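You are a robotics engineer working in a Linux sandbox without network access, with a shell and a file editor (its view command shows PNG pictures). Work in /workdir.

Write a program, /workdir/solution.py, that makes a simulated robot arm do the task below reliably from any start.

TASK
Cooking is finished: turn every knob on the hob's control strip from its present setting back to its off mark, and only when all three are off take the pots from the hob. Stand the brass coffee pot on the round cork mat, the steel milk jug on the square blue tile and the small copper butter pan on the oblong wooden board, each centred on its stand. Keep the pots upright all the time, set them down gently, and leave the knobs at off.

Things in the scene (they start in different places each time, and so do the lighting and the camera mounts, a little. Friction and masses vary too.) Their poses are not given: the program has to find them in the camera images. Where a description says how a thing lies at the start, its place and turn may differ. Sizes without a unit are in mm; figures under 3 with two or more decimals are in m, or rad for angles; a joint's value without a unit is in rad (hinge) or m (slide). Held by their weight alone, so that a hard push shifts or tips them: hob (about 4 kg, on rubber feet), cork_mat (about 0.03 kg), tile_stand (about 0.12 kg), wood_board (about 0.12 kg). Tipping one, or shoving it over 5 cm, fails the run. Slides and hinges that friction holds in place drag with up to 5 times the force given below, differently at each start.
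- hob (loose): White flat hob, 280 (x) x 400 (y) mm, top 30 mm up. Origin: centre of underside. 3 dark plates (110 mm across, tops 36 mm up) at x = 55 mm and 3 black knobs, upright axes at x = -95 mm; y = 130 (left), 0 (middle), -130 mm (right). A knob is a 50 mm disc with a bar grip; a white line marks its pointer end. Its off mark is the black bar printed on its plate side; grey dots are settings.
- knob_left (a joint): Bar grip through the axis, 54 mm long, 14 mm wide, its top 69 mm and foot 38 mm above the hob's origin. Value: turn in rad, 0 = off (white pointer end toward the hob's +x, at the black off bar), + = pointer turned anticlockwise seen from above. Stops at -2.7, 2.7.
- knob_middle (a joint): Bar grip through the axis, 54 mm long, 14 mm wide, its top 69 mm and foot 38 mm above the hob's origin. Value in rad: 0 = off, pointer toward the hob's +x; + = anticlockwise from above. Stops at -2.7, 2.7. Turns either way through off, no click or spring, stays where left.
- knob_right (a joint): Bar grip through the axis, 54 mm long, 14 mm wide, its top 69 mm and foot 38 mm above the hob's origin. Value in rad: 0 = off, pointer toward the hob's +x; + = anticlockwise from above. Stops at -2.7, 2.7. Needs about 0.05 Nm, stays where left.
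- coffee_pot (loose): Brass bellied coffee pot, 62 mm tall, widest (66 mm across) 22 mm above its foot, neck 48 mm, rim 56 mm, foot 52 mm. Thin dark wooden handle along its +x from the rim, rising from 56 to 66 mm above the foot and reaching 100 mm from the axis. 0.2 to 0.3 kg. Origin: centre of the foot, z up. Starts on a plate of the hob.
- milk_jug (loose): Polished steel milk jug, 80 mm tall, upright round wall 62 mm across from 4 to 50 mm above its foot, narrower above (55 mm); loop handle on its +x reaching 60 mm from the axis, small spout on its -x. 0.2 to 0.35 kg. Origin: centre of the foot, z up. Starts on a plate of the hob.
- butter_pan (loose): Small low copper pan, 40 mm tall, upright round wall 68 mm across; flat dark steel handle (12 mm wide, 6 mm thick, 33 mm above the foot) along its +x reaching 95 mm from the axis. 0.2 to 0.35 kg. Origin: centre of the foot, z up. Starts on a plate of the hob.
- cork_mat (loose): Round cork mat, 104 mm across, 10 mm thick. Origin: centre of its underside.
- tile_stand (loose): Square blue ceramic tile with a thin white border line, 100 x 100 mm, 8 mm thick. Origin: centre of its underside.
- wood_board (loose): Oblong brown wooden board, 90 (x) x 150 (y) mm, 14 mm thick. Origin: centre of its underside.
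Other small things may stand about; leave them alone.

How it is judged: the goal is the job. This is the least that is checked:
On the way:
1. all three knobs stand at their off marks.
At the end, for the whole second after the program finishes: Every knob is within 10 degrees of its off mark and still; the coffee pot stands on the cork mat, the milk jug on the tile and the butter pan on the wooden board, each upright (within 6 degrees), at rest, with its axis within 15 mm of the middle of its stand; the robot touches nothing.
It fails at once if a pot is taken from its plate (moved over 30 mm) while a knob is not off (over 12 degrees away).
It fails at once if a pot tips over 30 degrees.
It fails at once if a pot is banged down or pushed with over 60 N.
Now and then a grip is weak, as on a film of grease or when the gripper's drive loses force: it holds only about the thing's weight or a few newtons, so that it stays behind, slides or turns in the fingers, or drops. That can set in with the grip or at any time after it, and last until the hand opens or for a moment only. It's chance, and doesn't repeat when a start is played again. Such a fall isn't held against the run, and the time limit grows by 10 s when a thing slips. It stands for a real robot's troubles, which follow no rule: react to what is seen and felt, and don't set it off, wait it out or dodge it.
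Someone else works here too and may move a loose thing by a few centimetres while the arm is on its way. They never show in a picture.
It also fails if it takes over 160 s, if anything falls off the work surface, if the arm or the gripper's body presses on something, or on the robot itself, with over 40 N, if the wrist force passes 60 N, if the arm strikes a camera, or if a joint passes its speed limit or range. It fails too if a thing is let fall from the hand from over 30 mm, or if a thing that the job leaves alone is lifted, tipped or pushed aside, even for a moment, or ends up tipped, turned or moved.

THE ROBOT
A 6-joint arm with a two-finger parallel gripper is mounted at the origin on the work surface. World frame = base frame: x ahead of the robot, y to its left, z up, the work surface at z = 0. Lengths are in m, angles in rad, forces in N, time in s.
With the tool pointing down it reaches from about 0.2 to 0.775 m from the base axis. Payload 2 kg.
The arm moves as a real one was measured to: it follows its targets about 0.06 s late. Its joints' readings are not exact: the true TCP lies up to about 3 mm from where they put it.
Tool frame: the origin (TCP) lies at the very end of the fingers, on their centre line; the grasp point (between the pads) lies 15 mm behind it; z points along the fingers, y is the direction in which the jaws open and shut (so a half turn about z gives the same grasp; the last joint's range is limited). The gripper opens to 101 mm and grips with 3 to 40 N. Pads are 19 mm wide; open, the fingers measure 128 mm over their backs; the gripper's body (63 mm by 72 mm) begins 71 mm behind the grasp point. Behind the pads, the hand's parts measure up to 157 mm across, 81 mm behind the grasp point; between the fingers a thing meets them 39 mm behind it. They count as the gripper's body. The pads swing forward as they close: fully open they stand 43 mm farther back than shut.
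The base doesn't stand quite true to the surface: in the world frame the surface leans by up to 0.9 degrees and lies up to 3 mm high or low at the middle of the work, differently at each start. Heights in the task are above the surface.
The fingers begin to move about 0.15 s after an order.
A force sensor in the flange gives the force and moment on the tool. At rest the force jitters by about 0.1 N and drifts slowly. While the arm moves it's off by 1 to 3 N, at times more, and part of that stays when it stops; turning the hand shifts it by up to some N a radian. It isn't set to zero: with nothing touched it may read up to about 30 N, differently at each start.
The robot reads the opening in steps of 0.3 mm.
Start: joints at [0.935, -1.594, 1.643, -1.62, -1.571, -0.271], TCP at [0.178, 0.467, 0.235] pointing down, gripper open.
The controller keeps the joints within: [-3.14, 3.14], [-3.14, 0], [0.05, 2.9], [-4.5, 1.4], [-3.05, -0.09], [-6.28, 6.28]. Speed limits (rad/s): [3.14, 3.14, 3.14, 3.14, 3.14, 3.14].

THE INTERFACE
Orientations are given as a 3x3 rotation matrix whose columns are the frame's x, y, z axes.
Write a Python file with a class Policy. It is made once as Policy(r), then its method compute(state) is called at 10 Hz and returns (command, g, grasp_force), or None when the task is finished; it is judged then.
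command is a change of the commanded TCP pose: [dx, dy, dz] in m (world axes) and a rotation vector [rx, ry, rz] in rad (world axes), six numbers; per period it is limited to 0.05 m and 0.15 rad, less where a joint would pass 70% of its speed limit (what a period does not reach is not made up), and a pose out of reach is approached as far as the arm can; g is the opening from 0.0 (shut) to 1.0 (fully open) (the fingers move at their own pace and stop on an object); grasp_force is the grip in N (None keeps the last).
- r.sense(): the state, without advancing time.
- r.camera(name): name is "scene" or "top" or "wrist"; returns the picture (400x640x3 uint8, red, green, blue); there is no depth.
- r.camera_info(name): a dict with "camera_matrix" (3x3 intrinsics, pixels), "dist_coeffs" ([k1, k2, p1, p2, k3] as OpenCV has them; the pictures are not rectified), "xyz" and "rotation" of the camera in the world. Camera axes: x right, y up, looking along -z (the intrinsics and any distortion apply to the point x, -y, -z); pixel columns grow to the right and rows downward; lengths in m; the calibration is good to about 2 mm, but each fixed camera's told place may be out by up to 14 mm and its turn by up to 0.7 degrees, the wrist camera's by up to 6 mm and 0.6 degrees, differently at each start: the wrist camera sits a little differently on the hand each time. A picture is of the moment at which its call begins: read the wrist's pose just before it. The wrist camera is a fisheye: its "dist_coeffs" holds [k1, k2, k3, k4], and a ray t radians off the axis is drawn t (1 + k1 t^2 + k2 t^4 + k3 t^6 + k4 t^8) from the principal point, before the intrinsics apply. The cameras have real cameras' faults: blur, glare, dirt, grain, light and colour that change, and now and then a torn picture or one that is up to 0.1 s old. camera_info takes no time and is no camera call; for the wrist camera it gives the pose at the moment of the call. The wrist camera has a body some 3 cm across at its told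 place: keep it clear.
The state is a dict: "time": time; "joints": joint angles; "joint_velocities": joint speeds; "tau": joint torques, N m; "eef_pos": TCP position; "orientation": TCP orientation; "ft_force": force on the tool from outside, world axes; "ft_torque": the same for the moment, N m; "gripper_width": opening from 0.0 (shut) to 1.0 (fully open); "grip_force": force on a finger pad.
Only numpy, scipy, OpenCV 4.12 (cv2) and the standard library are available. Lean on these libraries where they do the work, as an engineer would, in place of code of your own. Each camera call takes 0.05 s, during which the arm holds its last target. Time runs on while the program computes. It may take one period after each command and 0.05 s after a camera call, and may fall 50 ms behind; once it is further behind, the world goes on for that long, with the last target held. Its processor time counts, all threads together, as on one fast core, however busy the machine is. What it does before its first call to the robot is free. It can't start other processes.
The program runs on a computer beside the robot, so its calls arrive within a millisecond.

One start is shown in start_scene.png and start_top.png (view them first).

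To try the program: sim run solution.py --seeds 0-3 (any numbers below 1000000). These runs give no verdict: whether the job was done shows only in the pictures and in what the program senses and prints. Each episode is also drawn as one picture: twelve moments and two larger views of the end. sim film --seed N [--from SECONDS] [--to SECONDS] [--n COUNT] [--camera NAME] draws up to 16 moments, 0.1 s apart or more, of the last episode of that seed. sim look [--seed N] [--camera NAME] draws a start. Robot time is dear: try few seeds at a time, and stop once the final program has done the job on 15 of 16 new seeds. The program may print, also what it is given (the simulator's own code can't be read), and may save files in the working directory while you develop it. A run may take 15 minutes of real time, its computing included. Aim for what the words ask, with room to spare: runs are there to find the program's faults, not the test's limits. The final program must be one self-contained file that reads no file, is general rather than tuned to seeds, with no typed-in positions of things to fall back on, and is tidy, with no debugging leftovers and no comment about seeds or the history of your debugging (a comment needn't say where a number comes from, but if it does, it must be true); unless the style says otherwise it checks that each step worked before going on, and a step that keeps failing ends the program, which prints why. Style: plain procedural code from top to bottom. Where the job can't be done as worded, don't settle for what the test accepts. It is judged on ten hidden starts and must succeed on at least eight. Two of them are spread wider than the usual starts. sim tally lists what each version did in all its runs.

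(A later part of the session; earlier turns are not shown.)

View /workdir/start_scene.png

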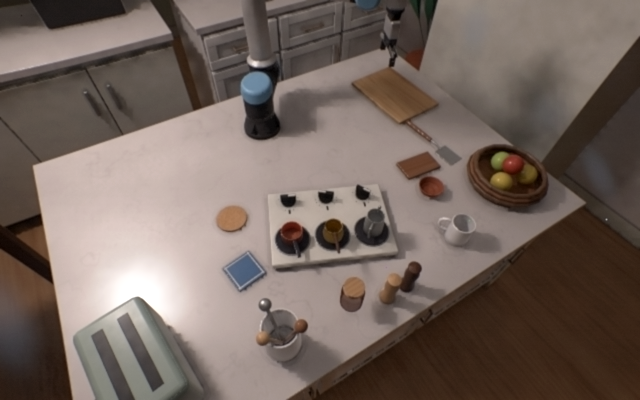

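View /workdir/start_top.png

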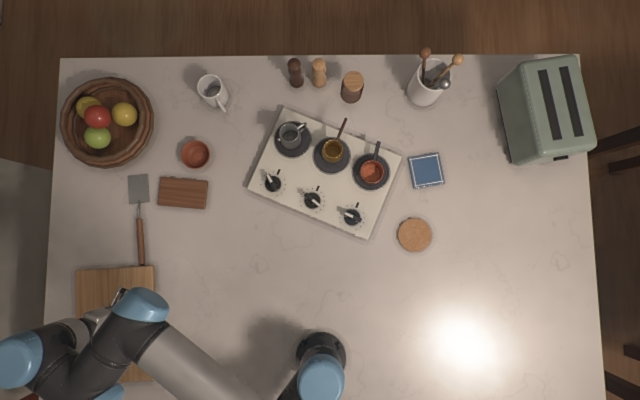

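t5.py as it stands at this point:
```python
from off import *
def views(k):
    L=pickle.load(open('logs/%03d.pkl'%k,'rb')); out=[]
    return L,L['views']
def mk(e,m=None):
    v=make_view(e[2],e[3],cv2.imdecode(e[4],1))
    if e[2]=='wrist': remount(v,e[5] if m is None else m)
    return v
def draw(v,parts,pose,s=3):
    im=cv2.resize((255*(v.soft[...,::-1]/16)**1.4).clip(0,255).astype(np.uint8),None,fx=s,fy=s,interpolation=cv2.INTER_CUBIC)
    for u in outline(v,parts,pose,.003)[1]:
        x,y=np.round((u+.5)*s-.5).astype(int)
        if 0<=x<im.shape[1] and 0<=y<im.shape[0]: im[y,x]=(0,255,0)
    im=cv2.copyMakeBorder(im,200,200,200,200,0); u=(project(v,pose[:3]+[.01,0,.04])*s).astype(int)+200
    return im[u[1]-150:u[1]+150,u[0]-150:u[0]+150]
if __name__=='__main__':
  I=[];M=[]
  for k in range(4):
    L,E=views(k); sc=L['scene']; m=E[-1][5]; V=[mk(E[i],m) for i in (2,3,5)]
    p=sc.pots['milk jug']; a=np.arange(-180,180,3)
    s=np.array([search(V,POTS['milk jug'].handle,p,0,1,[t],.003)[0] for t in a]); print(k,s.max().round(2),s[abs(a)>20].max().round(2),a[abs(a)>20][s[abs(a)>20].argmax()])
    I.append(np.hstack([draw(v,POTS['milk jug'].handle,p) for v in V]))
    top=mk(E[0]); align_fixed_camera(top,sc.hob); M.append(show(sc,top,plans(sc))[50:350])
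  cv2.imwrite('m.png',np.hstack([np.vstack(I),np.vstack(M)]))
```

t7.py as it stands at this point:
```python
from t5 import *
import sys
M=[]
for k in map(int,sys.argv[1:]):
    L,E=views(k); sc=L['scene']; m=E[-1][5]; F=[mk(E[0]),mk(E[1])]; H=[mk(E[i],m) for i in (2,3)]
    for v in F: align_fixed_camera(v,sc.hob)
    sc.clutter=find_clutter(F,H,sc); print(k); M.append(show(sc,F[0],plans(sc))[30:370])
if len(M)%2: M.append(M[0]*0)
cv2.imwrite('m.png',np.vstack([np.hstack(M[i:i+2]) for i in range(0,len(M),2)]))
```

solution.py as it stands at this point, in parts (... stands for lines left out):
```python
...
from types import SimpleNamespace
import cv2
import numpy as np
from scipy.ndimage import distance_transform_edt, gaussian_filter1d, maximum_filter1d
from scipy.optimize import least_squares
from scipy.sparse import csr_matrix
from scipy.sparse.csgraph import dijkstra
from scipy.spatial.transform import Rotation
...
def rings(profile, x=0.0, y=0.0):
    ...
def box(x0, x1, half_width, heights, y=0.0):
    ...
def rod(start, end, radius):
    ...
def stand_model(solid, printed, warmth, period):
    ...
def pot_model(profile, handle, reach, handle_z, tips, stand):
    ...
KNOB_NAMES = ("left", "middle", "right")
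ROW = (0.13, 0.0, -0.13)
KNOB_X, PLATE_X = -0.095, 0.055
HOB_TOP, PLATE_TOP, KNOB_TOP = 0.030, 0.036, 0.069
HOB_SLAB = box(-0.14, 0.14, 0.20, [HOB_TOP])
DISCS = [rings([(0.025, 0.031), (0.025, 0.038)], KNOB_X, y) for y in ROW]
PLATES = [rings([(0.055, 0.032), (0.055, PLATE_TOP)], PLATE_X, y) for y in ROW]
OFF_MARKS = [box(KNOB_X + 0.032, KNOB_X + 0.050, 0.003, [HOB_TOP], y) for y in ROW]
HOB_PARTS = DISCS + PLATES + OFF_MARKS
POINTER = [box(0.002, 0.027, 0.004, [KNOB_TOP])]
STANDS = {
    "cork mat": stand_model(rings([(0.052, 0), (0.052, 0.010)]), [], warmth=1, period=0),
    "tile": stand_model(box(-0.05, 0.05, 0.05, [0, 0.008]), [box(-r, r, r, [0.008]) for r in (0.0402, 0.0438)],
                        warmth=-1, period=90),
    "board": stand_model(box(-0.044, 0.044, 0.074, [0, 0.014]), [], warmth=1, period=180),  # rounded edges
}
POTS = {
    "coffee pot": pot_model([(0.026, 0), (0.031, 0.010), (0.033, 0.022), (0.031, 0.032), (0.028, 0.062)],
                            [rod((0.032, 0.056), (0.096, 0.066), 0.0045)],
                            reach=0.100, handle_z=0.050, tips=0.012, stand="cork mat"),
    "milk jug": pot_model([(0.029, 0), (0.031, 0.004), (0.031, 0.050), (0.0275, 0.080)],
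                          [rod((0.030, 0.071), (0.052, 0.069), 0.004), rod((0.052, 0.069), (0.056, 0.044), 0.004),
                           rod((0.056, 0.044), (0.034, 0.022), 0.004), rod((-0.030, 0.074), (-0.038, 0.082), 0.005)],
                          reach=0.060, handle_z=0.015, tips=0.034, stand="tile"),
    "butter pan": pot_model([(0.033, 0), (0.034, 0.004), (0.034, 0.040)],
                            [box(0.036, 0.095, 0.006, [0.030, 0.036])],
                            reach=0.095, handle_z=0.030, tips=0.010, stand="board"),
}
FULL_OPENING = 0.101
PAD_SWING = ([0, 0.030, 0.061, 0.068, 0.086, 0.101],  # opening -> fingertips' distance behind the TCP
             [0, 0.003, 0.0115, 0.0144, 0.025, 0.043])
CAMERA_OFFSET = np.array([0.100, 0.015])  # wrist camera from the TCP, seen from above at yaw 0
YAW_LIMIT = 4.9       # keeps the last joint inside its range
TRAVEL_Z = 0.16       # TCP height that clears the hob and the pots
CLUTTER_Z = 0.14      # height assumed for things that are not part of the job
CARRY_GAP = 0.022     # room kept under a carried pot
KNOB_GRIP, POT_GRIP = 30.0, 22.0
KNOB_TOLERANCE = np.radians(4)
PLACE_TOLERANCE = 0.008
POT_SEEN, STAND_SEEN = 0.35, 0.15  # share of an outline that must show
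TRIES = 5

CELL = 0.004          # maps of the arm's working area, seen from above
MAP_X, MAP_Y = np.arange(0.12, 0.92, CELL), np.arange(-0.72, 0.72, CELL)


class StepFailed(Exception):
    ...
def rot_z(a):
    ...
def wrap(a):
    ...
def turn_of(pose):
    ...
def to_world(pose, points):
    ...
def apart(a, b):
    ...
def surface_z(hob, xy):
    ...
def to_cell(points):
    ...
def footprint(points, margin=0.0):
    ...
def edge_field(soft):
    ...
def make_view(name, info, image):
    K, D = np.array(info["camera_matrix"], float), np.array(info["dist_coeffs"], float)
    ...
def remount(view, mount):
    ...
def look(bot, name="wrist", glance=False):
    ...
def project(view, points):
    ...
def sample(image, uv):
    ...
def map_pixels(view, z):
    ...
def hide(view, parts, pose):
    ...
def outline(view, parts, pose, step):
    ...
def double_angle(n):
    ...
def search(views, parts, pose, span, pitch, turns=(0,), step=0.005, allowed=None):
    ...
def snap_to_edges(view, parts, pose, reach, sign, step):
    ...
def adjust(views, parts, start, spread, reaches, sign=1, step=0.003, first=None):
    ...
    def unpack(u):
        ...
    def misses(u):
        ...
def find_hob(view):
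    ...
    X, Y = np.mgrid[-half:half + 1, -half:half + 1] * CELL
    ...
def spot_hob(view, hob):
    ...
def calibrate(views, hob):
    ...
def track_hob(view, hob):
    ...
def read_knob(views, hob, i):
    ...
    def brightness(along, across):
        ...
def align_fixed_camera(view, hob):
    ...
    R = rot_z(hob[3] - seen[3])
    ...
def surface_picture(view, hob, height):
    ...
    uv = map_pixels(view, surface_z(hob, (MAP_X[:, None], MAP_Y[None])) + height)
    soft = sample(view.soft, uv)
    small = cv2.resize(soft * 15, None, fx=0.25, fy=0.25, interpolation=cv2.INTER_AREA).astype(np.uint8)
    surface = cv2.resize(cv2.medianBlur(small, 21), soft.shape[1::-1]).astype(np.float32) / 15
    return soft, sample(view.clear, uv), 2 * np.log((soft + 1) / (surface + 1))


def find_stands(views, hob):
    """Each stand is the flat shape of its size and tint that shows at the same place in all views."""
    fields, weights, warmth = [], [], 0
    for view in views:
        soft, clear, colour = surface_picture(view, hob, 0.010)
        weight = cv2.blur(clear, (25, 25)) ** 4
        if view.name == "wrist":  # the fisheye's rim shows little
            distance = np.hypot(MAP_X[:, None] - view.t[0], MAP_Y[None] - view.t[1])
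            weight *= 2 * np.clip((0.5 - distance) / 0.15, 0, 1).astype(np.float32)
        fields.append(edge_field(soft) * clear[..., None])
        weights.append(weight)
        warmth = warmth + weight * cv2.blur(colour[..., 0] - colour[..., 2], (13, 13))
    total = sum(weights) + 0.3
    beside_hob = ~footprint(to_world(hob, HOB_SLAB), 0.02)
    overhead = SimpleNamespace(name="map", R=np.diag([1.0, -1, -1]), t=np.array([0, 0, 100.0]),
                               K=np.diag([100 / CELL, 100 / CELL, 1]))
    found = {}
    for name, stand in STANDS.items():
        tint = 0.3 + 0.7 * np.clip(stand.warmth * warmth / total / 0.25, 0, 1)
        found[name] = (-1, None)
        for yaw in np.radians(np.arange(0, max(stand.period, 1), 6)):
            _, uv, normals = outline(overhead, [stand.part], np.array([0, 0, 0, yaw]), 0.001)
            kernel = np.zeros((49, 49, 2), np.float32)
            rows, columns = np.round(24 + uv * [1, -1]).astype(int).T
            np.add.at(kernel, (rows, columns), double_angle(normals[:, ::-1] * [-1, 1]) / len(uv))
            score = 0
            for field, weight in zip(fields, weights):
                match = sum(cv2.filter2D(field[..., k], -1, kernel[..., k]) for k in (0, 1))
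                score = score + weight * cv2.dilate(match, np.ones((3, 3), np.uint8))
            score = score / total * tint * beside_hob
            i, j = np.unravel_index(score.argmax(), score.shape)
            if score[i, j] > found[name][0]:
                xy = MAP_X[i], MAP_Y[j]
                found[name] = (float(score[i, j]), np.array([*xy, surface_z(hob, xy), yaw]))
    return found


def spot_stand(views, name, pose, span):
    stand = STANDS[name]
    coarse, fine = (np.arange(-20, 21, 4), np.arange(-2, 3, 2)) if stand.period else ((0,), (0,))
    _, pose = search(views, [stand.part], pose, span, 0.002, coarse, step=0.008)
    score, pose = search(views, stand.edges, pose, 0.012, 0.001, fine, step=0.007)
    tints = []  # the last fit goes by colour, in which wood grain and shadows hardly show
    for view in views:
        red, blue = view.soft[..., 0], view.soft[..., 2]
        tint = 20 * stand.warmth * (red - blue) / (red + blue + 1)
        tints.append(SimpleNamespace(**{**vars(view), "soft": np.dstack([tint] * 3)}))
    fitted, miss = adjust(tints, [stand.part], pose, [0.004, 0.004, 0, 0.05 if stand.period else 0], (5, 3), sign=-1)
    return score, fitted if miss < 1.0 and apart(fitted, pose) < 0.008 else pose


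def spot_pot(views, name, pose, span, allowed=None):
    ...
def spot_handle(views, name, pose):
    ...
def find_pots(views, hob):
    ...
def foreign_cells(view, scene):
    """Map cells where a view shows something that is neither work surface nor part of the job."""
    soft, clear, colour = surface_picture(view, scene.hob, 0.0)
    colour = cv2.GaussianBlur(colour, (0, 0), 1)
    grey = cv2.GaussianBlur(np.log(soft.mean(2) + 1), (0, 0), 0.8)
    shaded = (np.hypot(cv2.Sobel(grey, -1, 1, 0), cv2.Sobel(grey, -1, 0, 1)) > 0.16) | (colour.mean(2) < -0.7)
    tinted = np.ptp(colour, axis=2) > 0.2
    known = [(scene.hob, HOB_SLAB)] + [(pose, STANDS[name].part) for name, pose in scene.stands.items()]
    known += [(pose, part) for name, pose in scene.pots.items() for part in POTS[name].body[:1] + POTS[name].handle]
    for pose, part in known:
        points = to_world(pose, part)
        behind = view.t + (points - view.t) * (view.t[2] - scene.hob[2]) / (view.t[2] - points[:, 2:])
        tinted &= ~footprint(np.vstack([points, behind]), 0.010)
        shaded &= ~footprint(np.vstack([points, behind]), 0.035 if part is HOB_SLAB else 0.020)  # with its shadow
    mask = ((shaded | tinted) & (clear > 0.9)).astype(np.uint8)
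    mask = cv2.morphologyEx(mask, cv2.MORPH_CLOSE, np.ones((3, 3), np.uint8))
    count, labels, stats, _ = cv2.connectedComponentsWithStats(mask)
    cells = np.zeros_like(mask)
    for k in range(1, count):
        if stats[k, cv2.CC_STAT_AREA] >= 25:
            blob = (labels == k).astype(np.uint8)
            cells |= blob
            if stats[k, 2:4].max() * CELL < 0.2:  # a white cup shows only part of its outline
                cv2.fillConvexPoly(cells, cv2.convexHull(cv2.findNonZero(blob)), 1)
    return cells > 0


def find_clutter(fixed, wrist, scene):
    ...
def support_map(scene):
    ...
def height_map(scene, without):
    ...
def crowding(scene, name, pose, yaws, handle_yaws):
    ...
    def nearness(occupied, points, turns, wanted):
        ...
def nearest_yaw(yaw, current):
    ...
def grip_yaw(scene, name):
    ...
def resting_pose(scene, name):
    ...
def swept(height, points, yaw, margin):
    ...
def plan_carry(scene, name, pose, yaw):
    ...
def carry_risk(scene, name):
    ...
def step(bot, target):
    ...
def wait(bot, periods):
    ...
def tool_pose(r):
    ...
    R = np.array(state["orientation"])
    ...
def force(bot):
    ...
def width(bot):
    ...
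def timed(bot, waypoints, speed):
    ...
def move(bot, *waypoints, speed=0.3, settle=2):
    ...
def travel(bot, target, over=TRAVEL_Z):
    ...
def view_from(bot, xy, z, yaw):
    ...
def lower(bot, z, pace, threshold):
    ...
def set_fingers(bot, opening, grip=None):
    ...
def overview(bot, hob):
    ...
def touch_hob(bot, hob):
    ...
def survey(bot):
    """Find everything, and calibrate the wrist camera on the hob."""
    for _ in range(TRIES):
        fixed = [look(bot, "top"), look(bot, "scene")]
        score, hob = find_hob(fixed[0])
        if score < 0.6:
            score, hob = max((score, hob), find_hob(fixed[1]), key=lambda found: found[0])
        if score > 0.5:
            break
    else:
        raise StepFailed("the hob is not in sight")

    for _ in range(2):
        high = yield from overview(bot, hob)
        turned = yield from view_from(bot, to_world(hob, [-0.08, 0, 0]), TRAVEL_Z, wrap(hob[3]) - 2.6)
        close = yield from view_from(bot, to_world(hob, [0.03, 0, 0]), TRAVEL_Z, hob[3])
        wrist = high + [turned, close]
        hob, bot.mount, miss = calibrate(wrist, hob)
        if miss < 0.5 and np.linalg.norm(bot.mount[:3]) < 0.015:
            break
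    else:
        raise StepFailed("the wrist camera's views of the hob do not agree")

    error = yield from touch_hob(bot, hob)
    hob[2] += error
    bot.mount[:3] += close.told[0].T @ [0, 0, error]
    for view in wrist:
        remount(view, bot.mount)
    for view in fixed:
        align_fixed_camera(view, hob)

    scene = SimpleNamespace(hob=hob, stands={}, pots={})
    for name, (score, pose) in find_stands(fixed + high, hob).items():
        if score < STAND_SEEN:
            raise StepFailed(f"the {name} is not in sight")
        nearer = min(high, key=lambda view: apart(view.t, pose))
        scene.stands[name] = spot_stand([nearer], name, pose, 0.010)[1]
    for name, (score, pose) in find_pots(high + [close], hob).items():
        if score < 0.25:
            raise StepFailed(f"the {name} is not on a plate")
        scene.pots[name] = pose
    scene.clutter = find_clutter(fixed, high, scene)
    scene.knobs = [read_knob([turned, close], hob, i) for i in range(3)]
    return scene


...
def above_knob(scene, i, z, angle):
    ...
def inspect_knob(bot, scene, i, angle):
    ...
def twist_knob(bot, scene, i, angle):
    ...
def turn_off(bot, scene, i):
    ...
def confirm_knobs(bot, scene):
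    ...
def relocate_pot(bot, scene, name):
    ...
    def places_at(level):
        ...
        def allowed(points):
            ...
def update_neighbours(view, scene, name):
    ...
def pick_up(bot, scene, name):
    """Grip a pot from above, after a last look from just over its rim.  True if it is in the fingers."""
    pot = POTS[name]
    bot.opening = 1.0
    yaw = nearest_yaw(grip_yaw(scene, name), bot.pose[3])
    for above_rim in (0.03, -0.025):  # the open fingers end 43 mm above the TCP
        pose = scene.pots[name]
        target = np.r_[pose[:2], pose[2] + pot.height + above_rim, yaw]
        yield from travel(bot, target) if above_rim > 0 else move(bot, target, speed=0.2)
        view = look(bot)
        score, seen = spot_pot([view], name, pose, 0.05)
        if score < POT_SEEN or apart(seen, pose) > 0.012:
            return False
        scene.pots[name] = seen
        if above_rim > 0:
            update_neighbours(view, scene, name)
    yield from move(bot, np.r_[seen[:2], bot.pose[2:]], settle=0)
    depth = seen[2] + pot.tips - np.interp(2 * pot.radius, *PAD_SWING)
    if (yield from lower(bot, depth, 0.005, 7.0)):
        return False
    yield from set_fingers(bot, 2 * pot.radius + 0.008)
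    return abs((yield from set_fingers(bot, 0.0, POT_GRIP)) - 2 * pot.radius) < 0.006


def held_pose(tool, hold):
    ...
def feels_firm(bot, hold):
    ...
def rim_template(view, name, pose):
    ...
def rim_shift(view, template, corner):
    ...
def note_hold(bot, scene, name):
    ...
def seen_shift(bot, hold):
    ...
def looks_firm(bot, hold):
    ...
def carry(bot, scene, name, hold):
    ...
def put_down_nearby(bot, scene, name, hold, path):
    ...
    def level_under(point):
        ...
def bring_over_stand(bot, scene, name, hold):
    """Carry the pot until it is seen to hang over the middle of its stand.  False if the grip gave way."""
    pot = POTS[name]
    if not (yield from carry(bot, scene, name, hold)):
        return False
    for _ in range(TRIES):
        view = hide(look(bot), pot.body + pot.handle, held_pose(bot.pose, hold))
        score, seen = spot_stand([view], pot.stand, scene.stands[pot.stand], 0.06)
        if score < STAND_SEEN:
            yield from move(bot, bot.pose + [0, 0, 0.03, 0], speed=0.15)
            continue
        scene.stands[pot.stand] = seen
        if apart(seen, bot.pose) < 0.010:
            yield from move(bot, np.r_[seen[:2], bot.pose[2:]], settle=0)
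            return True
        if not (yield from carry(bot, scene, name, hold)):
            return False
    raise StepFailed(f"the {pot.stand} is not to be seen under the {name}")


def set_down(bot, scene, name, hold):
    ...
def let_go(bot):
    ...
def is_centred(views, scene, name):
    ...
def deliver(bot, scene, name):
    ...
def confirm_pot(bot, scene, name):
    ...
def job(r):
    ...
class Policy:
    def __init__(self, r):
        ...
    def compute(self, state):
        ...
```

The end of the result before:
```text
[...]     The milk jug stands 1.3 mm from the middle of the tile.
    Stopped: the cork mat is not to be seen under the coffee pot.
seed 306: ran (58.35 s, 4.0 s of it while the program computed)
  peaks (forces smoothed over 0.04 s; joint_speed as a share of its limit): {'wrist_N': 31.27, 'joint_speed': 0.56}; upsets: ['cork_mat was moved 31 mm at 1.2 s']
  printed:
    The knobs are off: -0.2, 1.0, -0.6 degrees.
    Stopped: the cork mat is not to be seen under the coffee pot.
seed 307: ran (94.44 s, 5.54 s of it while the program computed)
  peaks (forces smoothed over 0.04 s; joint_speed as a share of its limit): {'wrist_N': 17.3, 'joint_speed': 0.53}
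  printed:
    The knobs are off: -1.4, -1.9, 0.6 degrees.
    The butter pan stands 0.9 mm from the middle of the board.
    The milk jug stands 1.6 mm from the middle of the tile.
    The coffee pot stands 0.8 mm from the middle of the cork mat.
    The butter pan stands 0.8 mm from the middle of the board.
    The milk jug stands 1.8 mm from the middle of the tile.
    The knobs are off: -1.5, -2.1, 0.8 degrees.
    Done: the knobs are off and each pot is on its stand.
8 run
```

```bash
cd /workdir; ls pics | grep _30[56]; python3 - <<'E'
import cv2,numpy as np,glob
cv2.imwrite('m.png',np.vstack([cv2.imread(glob.glob('pics/film_*_%d.png'%s)[0])[450:] for s in (305,306)]))
E
```

View /workdir/m.png

```text
film_32_305.png
film_32_306.png
```

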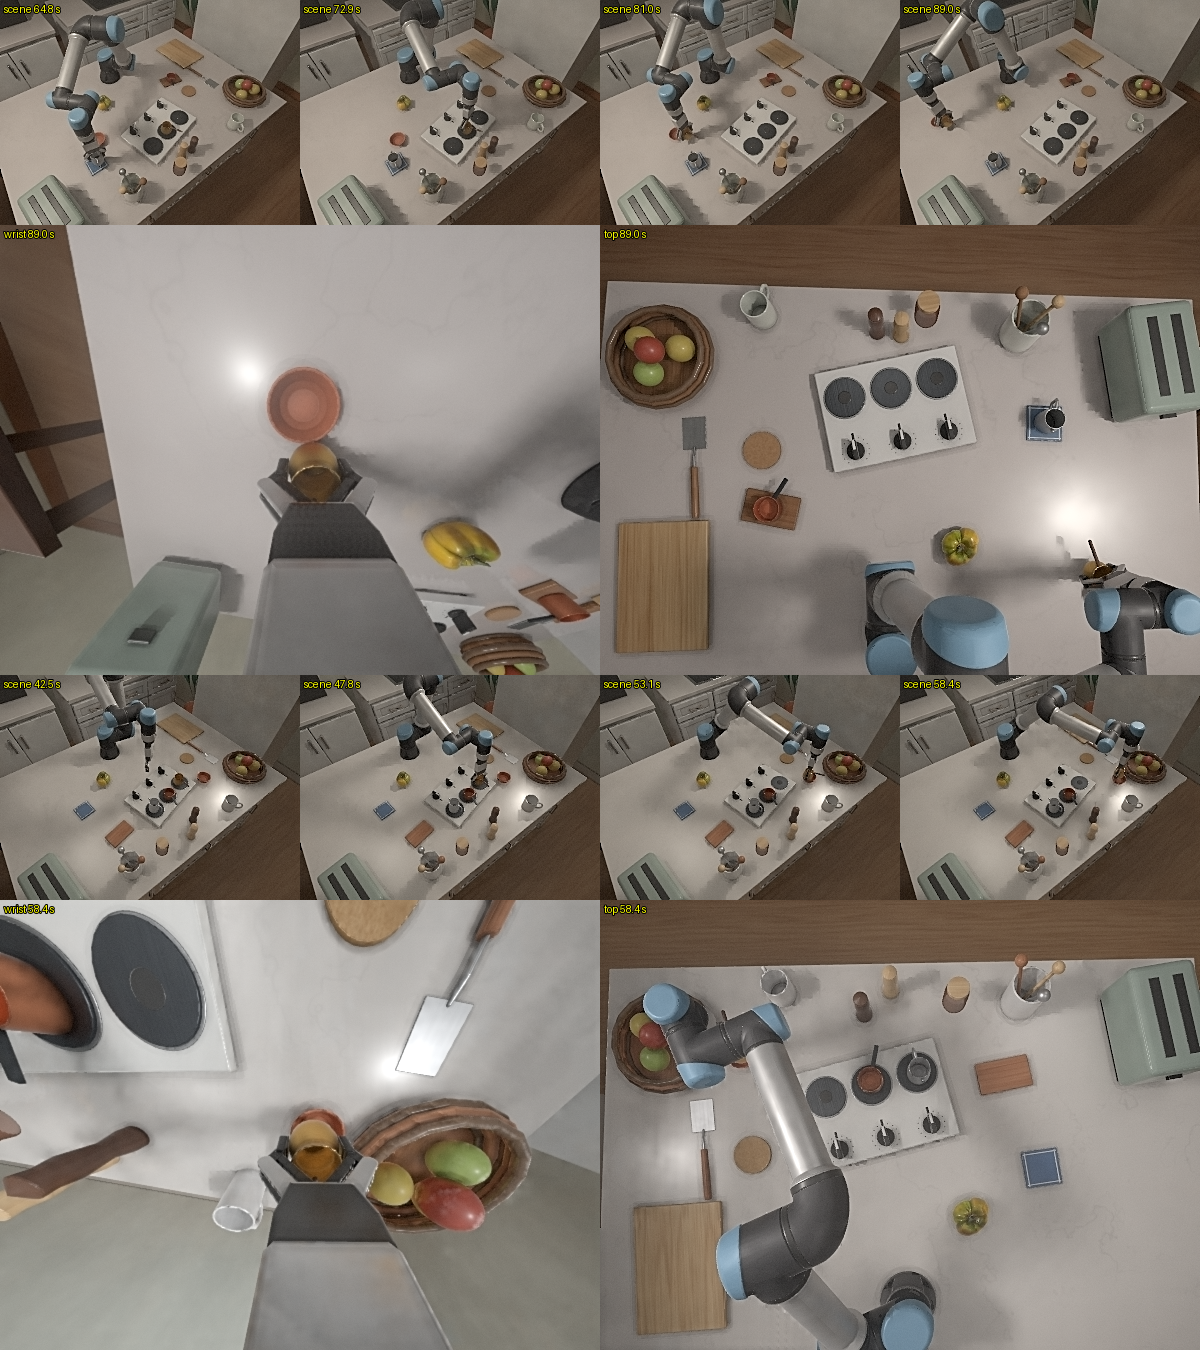

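```bash
cd /workdir; export OMP_NUM_THREADS=1 OPENBLAS_NUM_THREADS=1; python3 - <<'E'
s=open('solution.py').read()
def rep(a,b):
    global s
    assert a in s,a
    s=s.replace(a,b)
a=s.index('def find_stands'); b=s.index('def spot_stand')
s=s[:a]+'''def stand_scores(views, hob):
    """For each stand, maps of how well it fits at each cell in all the views at once, and at what yaw."""
    fields, weights, colour = [], [], 0
    for view in views:
        soft, clear, relative = surface_picture(view, hob, 0.010)
        weight = cv2.blur(clear, (25, 25)) ** 4
        if view.name == "wrist":  # the fisheye's rim shows little
            distance = np.hypot(MAP_X[:, None] - view.t[0], MAP_Y[None] - view.t[1])
            weight *= np.clip((0.5 - distance) / 0.15, 0, 1).astype(np.float32)
        fields.append(edge_field(soft) * clear[..., None])
        weights.append(weight)
        colour = colour + weight[..., None] * cv2.blur(relative, (13, 13))
    total = sum(weights) + 0.1
    red, green, blue = np.moveaxis(colour, 2, 0) / total
    overhead = SimpleNamespace(name="map", R=np.diag([1.0, -1, -1]), t=np.array([0, 0, 100.0]),
                               K=np.diag([100 / CELL, 100 / CELL, 1]))
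    maps = {}
    for name, stand in STANDS.items():
        tint = 0.3 + 0.7 * np.clip(stand.warmth * (red - blue) / 0.25, 0, 1)
        if name == "cork mat":  # cork is tan; earthenware of the same size is redder
            tint *= np.interp((green - blue) / np.maximum(red - blue, 0.05), [0.25, 0.40], [0.4, 1])
        yaws, scores = np.radians(np.arange(0, max(stand.period, 1), 6)), []
        for yaw in yaws:
            _, uv, normals = outline(overhead, [stand.part], np.array([0, 0, 0, yaw]), 0.001)
            kernel = np.zeros((49, 49, 2), np.float32)
            rows, columns = np.round(24 + uv * [1, -1]).astype(int).T
            np.add.at(kernel, (rows, columns), double_angle(normals[:, ::-1] * [-1, 1]) / len(uv))
            matches = [sum(cv2.filter2D(field[..., k], -1, kernel[..., k]) for k in (0, 1)) for field in fields]
            scores.append(sum(w * cv2.dilate(m, np.ones((3, 3), np.uint8)) for w, m in zip(weights, matches)))
        maps[name] = (np.max(scores, 0) / total * tint, yaws[np.argmax(scores, 0)])
    return maps


def find_stands(fixed, wrist, hob):
    """Each stand is the flat shape of its size and tint that the fixed and the wrist cameras both show.

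    The two sets of pictures are seconds apart, so a stand may lie a few centimetres apart in them.
    """
    earlier, later = stand_scores(fixed, hob), stand_scores(wrist, hob)
    beside_hob = ~footprint(to_world(hob, HOB_SLAB), 0.02)
    leeway = cv2.getStructuringElement(cv2.MORPH_ELLIPSE, (29, 29))
    found = {}
    for name in STANDS:
        both = cv2.dilate(earlier[name][0], leeway) + cv2.dilate(later[name][0], leeway)
        score, yaw = max((earlier[name], later[name]), key=lambda m: (m[0] * (both == both.max())).max() + 0.2 * (m is later[name]))
        i, j = np.unravel_index(((both + score) * beside_hob).argmax(), score.shape)
        xy = MAP_X[i], MAP_Y[j]
        found[name] = (float(both[i, j] / 2), np.array([*xy, surface_z(hob, xy), yaw[i, j]]))
    return found


'''+s[b:]
rep('''        both = cv2.dilate(earlier[name][0], leeway) + cv2.dilate(later[name][0], leeway)
        score, yaw = max((earlier[name], later[name]), key=lambda m: (m[0] * (both == both.max())).max() + 0.2 * (m is later[name]))
        i, j = np.unravel_index(((both + score) * beside_hob).argmax(), score.shape)
        xy = MAP_X[i], MAP_Y[j]
        found[name] = (float(both[i, j] / 2), np.array([*xy, surface_z(hob, xy), yaw[i, j]]))
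''','''        (old, old_yaw), (new, new_yaw) = earlier[name], later[name]
        score = (cv2.dilate(old, leeway) + np.maximum(new, 0.3 * old)) / 2 * beside_hob
        cell = np.unravel_index(score.argmax(), score.shape)
        xy, yaw = (MAP_X[cell[0]], MAP_Y[cell[1]]), (new_yaw if new[cell] > 0.3 * old[cell] else old_yaw)[cell]
        found[name] = (float(score[cell]), np.array([*xy, surface_z(hob, xy), yaw]))
''')
rep("find_stands(fixed + high, hob)","find_stands(fixed, high, hob)")
rep('''    known = [(scene.hob, HOB_SLAB)] + [(pose, STANDS[name].part) for name, pose in scene.stands.items()]
''','''    known = [(scene.hob, HOB_SLAB)]
    for name, pose in scene.stands.items():  # it may have lain a little elsewhere when the picture was taken
        score, seen = search([view], [STANDS[name].part], pose, 0.05, 0.002, step=0.008)
        known.append((seen if score > 0.45 else pose, STANDS[name].part))
''')
rep("POT_SEEN, STAND_SEEN = 0.35, 0.15","POT_SEEN, STAND_SEEN = 0.35, 0.22")
rep('''    pot = POTS[name]
    if not (yield from carry(bot, scene, name, hold)):
        return False
    for _ in range(TRIES):''','''    pot = POTS[name]
    expected = scene.stands[pot.stand]
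    if not (yield from carry(bot, scene, name, hold)):
        return False
    for _ in range(TRIES):''')
rep("spot_stand([view], pot.stand, scene.stands[pot.stand], 0.06)","spot_stand([view], pot.stand, expected, 0.06)")
open('solution.py','w').write(s)
E
cat > t13.py <<'E'
from t5 import *
import sys
for k in map(int,sys.argv[1:]):
    L,E=views(k); sc=L['scene']; m=E[-1][5]; F=[mk(E[0]),mk(E[1])]; H=[mk(E[i],m) for i in (2,3)]
    for v in F: align_fixed_camera(v,sc.hob)
    A,B=stand_scores(F,sc.hob),stand_scores(H,sc.hob); f=find_stands(F,H,sc.hob); o=''
    for n,p in sc.stands.items():
        far=(np.hypot(MAP_X[:,None]-p[0],MAP_Y[None]-p[1])>.07)&~footprint(to_world(sc.hob,HOB_SLAB),.02)
        S=(cv2.dilate(A[n][0],cv2.getStructuringElement(2,(29,29)))+np.maximum(B[n][0],.3*A[n][0]))/2
        o+=' | %s %.2f/%.2f (F %.2f/%.2f W %.2f/%.2f) d%.0f'%(n[:4],f[n][0],S[far].max(),A[n][0][~far].max(),A[n][0][far].max(),B[n][0][~far].max(),B[n][0][far].max(),1e3*apart(f[n][1],p))
    print(k,o)
    # hues
    c=[]
    for v in F+H:
        soft,cl,rel=surface_picture(v,sc.hob,.01); rel=cv2.blur(rel,(13,13)); i,j=np.round(to_cell(sc.stands['cork mat'])).astype(int); r,g,b=rel[i,j]; c.append(round(float((g-b)/(r-b+1e-6)),2))
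    soft,cl,rel=surface_picture(F[0],sc.hob,.01); rel=cv2.blur(rel,(13,13)); red=(rel[...,0]-rel[...,1])*((MAP_X[:,None]>.33)&(MAP_X[:,None]<.68)&(abs(MAP_Y[None])<.48))*~footprint(to_world(sc.hob,HOB_SLAB),.02)*~footprint(to_world(sc.stands['board'],STANDS['board'].part),.01)
    i,j=np.unravel_index(red.argmax(),red.shape); d=[]
    for v in F+H:
        r,g,b=cv2.blur(surface_picture(v,sc.hob,.01)[2],(13,13))[i,j]; d.append(round(float((g-b)/(r-b+1e-6)),2))
    print('     hue cork',c,'bowl',d)
E
python3 t13.py 0 1 2 3 4 5 6 7 8
```

```text
0  | cork 0.76/0.45 (F 0.81/0.49 W 0.71/0.54) d4 | tile 0.77/0.35 (F 0.75/0.17 W 0.79/0.25) d4 | boar 0.78/0.42 (F 0.77/0.40 W 0.78/0.31) d5
     hue cork [0.54, 0.51, 0.54, 0.6] bowl [0.36, 0.24, 0.57, 0.58]
1  | cork 0.72/0.50 (F 0.69/0.54 W 0.76/0.45) d5 | tile 0.59/0.25 (F 0.57/0.15 W 0.62/0.14) d6 | boar 0.63/0.38 (F 0.63/0.34 W 0.63/0.29) d5
     hue cork [0.57, 0.61, 0.58, 0.58] bowl [0.29, 0.37, 0.34, 0.33]
2  | cork 0.78/0.39 (F 0.82/0.53 W 0.73/0.35) d3 | tile 0.58/0.26 (F 0.54/0.14 W 0.63/0.24) d4 | boar 0.71/0.39 (F 0.72/0.30 W 0.69/0.33) d4
     hue cork [0.48, 0.47, 0.46, 0.47] bowl [0.3, 0.33, 0.34, 0.34]
3  | cork 0.81/0.49 (F 0.83/0.65 W 0.78/0.56) d5 | tile 0.74/0.34 (F 0.76/0.17 W 0.72/0.17) d4 | boar 0.79/0.44 (F 0.80/0.38 W 0.77/0.36) d7
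     hue cork [0.56, 0.58, 0.58, 0.57] bowl [0.28, 0.33, 0.42, 0.41]
4  | cork 0.61/0.36 (F 0.70/0.47 W 0.52/0.42) d11 | tile 0.62/0.28 (F 0.60/0.15 W 0.64/0.20) d6 | boar 0.69/0.36 (F 0.71/0.34 W 0.68/0.30) d6
     hue cork [0.56, 0.53, 0.42, 0.43] bowl [0.33, 0.2, 0.32, 0.34]
5  | cork 0.77/0.47 (F 0.82/0.63 W 0.72/0.32) d8 | tile 0.64/0.31 (F 0.63/0.18 W 0.65/0.23) d4 | boar 0.70/0.37 (F 0.76/0.31 W 0.64/0.28) d5
     hue cork [0.48, 0.53, 0.45, 0.44] bowl [0.22, 0.41, 0.25, 0.26]
6  | cork 0.71/0.36 (F 0.71/0.39 W 0.72/0.33) d8 | tile 0.60/0.29 (F 0.57/0.15 W 0.62/0.16) d9 | boar 0.73/0.42 (F 0.72/0.41 W 0.74/0.42) d8
     hue cork [0.51, 0.52, 0.49, 0.49] bowl [0.25, 0.36, 0.26, 0.29]
7  | cork 0.79/0.50 (F 0.82/0.55 W 0.76/0.50) d5 | tile 0.80/0.32 (F 0.80/0.16 W 0.79/0.14) d4 | boar 0.76/0.45 (F 0.78/0.33 W 0.74/0.32) d9
     hue cork [0.58, 0.59, 0.6, 0.6] bowl [0.33, 0.33, 0.44, 0.37]
8  | cork 0.79/0.47 (F 0.82/0.52 W 0.77/0.44) d3 | tile 0.42/0.30 (F 0.58/0.14 W 0.25/0.20) d5 | boar 0.67/0.44 (F 0.70/0.36 W 0.65/0.28) d4
     hue cork [0.5, 0.5, 0.56, 0.51] bowl [0.34, 0.35, 0.37, 0.37]
```

```bash
cd /workdir; export OMP_NUM_THREADS=1 OPENBLAS_NUM_THREADS=1; python3 - <<'E'
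s=open('solution.py').read()
def rep(a,b):
    global s
    assert a in s,a
    s=s.replace(a,b)
rep("[0.25, 0.40], [0.4, 1]","[0.30, 0.48], [0.4, 1]")
rep('''        scene.stands[name] = spot_stand([nearer], name, pose, 0.010)[1]
''','''        score, seen = spot_stand([nearer], name, pose, 0.03)
        scene.stands[name] = seen if score > 0.35 else pose
''')
open('solution.py','w').write(s)
E
cat solution.py devtail.py > dev.py; sim run dev.py --seeds 305-306 | grep -v drawn; python3 sm.py 12 13; python3 t13.py 0 1 2 3 4 5 6 7 8 12 13 | cut -c1-170; python3 t7.py 12 13 6 4
```

View /workdir/m.png

```text
seed 305: ran (93.75 s, 6.55 s of it while the program computed)
  peaks (forces smoothed over 0.04 s; joint_speed as a share of its limit): {'wrist_N': 10.13, 'joint_speed': 0.52}; upsets: ['cork_mat was moved 32 mm at 1.5 s']
  printed:
    The knobs are off: -2.1, -0.3, 0.5 degrees.
    The butter pan stands 1.8 mm from the middle of the board.
    The coffee pot stands 1.0 mm from the middle of the cork mat.
    The milk jug stands 0.9 mm from the middle of the tile.
    The coffee pot stands 1.1 mm from the middle of the cork mat.
    The butter pan stands 2.5 mm from the middle of the board.
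    The knobs are off: -2.4, -0.3, 0.1 degrees.
    Done: the knobs are off and each pot is on its stand.
    log 13
seed 306: ran (101.21 s, 7.66 s of it while the program computed)
  peaks (forces smoothed over 0.04 s; joint_speed as a share of its limit): {'wrist_N': 11.44, 'joint_speed': 0.56}; upsets: ['cork_mat was moved 31 mm at 1.4 s']
  printed:
    The knobs are off: -0.3, 0.8, -0.6 degrees.
    The coffee pot stands 0.7 mm from the middle of the cork mat.
    The butter pan stands 0.5 mm from the middle of the board.
    The milk jug stands 1.0 mm from the middle of the tile.
    The butter pan stands 1.5 mm from the middle of the board.
    The coffee pot stands 0.3 mm from the middle of the cork mat.
    The knobs are off: -0.1, 0.7, -0.7 degrees.
    Done: the knobs are off and each pot is on its stand.
    log 12
2 run
== log 12 end 100
 calib ['(0.26046'] touch ['0.00285'] stands ['0.68', '0.46', '0.63']
 min pot 0.26 stand 0.34 handles [0.44 0.18 0.61] knobs [np.float64(-0.1), np.float64(0.7), np.float64(-0.7)] twists 3 None 0
 ref [] contacts [12, 7, 8, 8] maxz ['0.064', '0.064', '0.060']
   coffee 13 still min/med 0.85 0.88 ratio min 1.00 flags 0
   milk 17 still min/med 0.75 0.87 ratio min 1.00 flags 0
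   butter 40 still min/med 0.65 0.72 ratio min 1.00 flags 0
== log 13 end 92
 calib [' (0.2890'] touch ['0.00122'] stands ['0.73', '0.56', '0.56']
 min pot 0.37 stand 0.38 handles [0.41 0.21 0.46] knobs [np.float64(-2.4), np.float64(-0.3), np.float64(0.1)] twists 3 None 0
 ref [] contacts [7, 8, 7, 8] maxz ['0.059', '0.059', '0.055']
   coffee 17 still min/med 0.80 0.88 ratio min 1.00 flags 0
   milk 15 still min/med 0.80 0.85 ratio min 1.00 flags 0
   butter 17 still min/med 0.75 0.78 ratio min 1.00 flags 0
0  | cork 0.76/0.39 (F 0.81/0.49 W 0.71/0.54) d4 | tile 0.77/0.35 (F 0.75/0.17 W 0.79/0.25) d4 | boar 0.78/0.42 (F 0.77/0.40 W 0.78/0.31) d5
     hue cork [0.54, 0.51, 0.54, 0.6] bowl [0.36, 0.24, 0.57, 0.58]
1  | cork 0.72/0.35 (F 0.69/0.49 W 0.76/0.38) d5 | tile 0.59/0.25 (F 0.57/0.15 W 0.62/0.14) d6 | boar 0.63/0.38 (F 0.63/0.34 W 0.63/0.29) d5
     hue cork [0.57, 0.61, 0.58, 0.58] bowl [0.29, 0.37, 0.34, 0.33]
2  | cork 0.76/0.34 (F 0.80/0.53 W 0.72/0.24) d6 | tile 0.58/0.26 (F 0.54/0.14 W 0.63/0.24) d4 | boar 0.71/0.39 (F 0.72/0.30 W 0.69/0.33) d4
     hue cork [0.48, 0.47, 0.46, 0.47] bowl [0.3, 0.33, 0.34, 0.34]
3  | cork 0.81/0.42 (F 0.83/0.65 W 0.78/0.40) d5 | tile 0.74/0.34 (F 0.76/0.17 W 0.72/0.17) d4 | boar 0.79/0.44 (F 0.80/0.38 W 0.77/0.36) d7
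     hue cork [0.56, 0.58, 0.58, 0.57] bowl [0.28, 0.33, 0.42, 0.41]
4  | cork 0.59/0.36 (F 0.70/0.47 W 0.48/0.42) d11 | tile 0.62/0.28 (F 0.60/0.15 W 0.64/0.20) d6 | boar 0.69/0.36 (F 0.71/0.34 W 0.68/0.30) d6
     hue cork [0.56, 0.53, 0.42, 0.43] bowl [0.33, 0.2, 0.32, 0.34]
5  | cork 0.72/0.38 (F 0.82/0.58 W 0.62/0.29) d8 | tile 0.64/0.31 (F 0.63/0.18 W 0.65/0.23) d4 | boar 0.70/0.37 (F 0.76/0.31 W 0.64/0.28) d5
     hue cork [0.48, 0.53, 0.45, 0.44] bowl [0.22, 0.41, 0.25, 0.26]
6  | cork 0.71/0.36 (F 0.71/0.39 W 0.72/0.33) d8 | tile 0.60/0.29 (F 0.57/0.15 W 0.62/0.16) d9 | boar 0.73/0.42 (F 0.72/0.41 W 0.74/0.42) d8
     hue cork [0.51, 0.52, 0.49, 0.49] bowl [0.25, 0.36, 0.26, 0.29]
7  | cork 0.79/0.40 (F 0.82/0.55 W 0.76/0.39) d5 | tile 0.80/0.32 (F 0.80/0.16 W 0.79/0.14) d4 | boar 0.76/0.45 (F 0.78/0.33 W 0.74/0.32) d9
     hue cork [0.58, 0.59, 0.6, 0.6] bowl [0.33, 0.33, 0.44, 0.37]
8  | cork 0.79/0.37 (F 0.82/0.52 W 0.77/0.31) d3 | tile 0.42/0.30 (F 0.58/0.14 W 0.25/0.20) d5 | boar 0.67/0.44 (F 0.70/0.36 W 0.65/0.28) d4
     hue cork [0.5, 0.5, 0.56, 0.51] bowl [0.34, 0.35, 0.37, 0.37]
12  | cork 0.68/0.40 (F 0.77/0.51 W 0.60/0.30) d5 | tile 0.46/0.31 (F 0.61/0.15 W 0.32/0.13) d5 | boar 0.64/0.39 (F 0.71/0.30 W 0.57/0.26) d6
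     hue cork [0.6, 0.61, 0.54, 0.58] bowl [0.36, 0.38, 0.22, 0.29]
13  | cork 0.74/0.40 (F 0.78/0.51 W 0.70/0.36) d6 | tile 0.56/0.31 (F 0.73/0.16 W 0.39/0.16) d7 | boar 0.57/0.35 (F 0.71/0.33 W 0.43/0.30) d8
     hue cork [0.57, 0.56, 0.55, 0.54] bowl [0.34, 0.3, 0.2, 0.02]
12
coffee pot 1.06 32 0.064 -180
milk jug 1.34 41 0.06 -180
butter pan 1.35 42 0.062 180
13
milk jug 1.12 38 0.056 180
butter pan 1.25 47 0.06 180
coffee pot 1.26 42 0.06 -180
6
milk jug 2.7 50 0.09 -180
butter pan 2.85 73 0.079 -180
coffee pot 1.62 53 0.058 180
4
milk jug 0.95 30 0.058 180
coffee pot 1.13 33 0.059 -180
butter pan 1.63 52 0.13 -180
```

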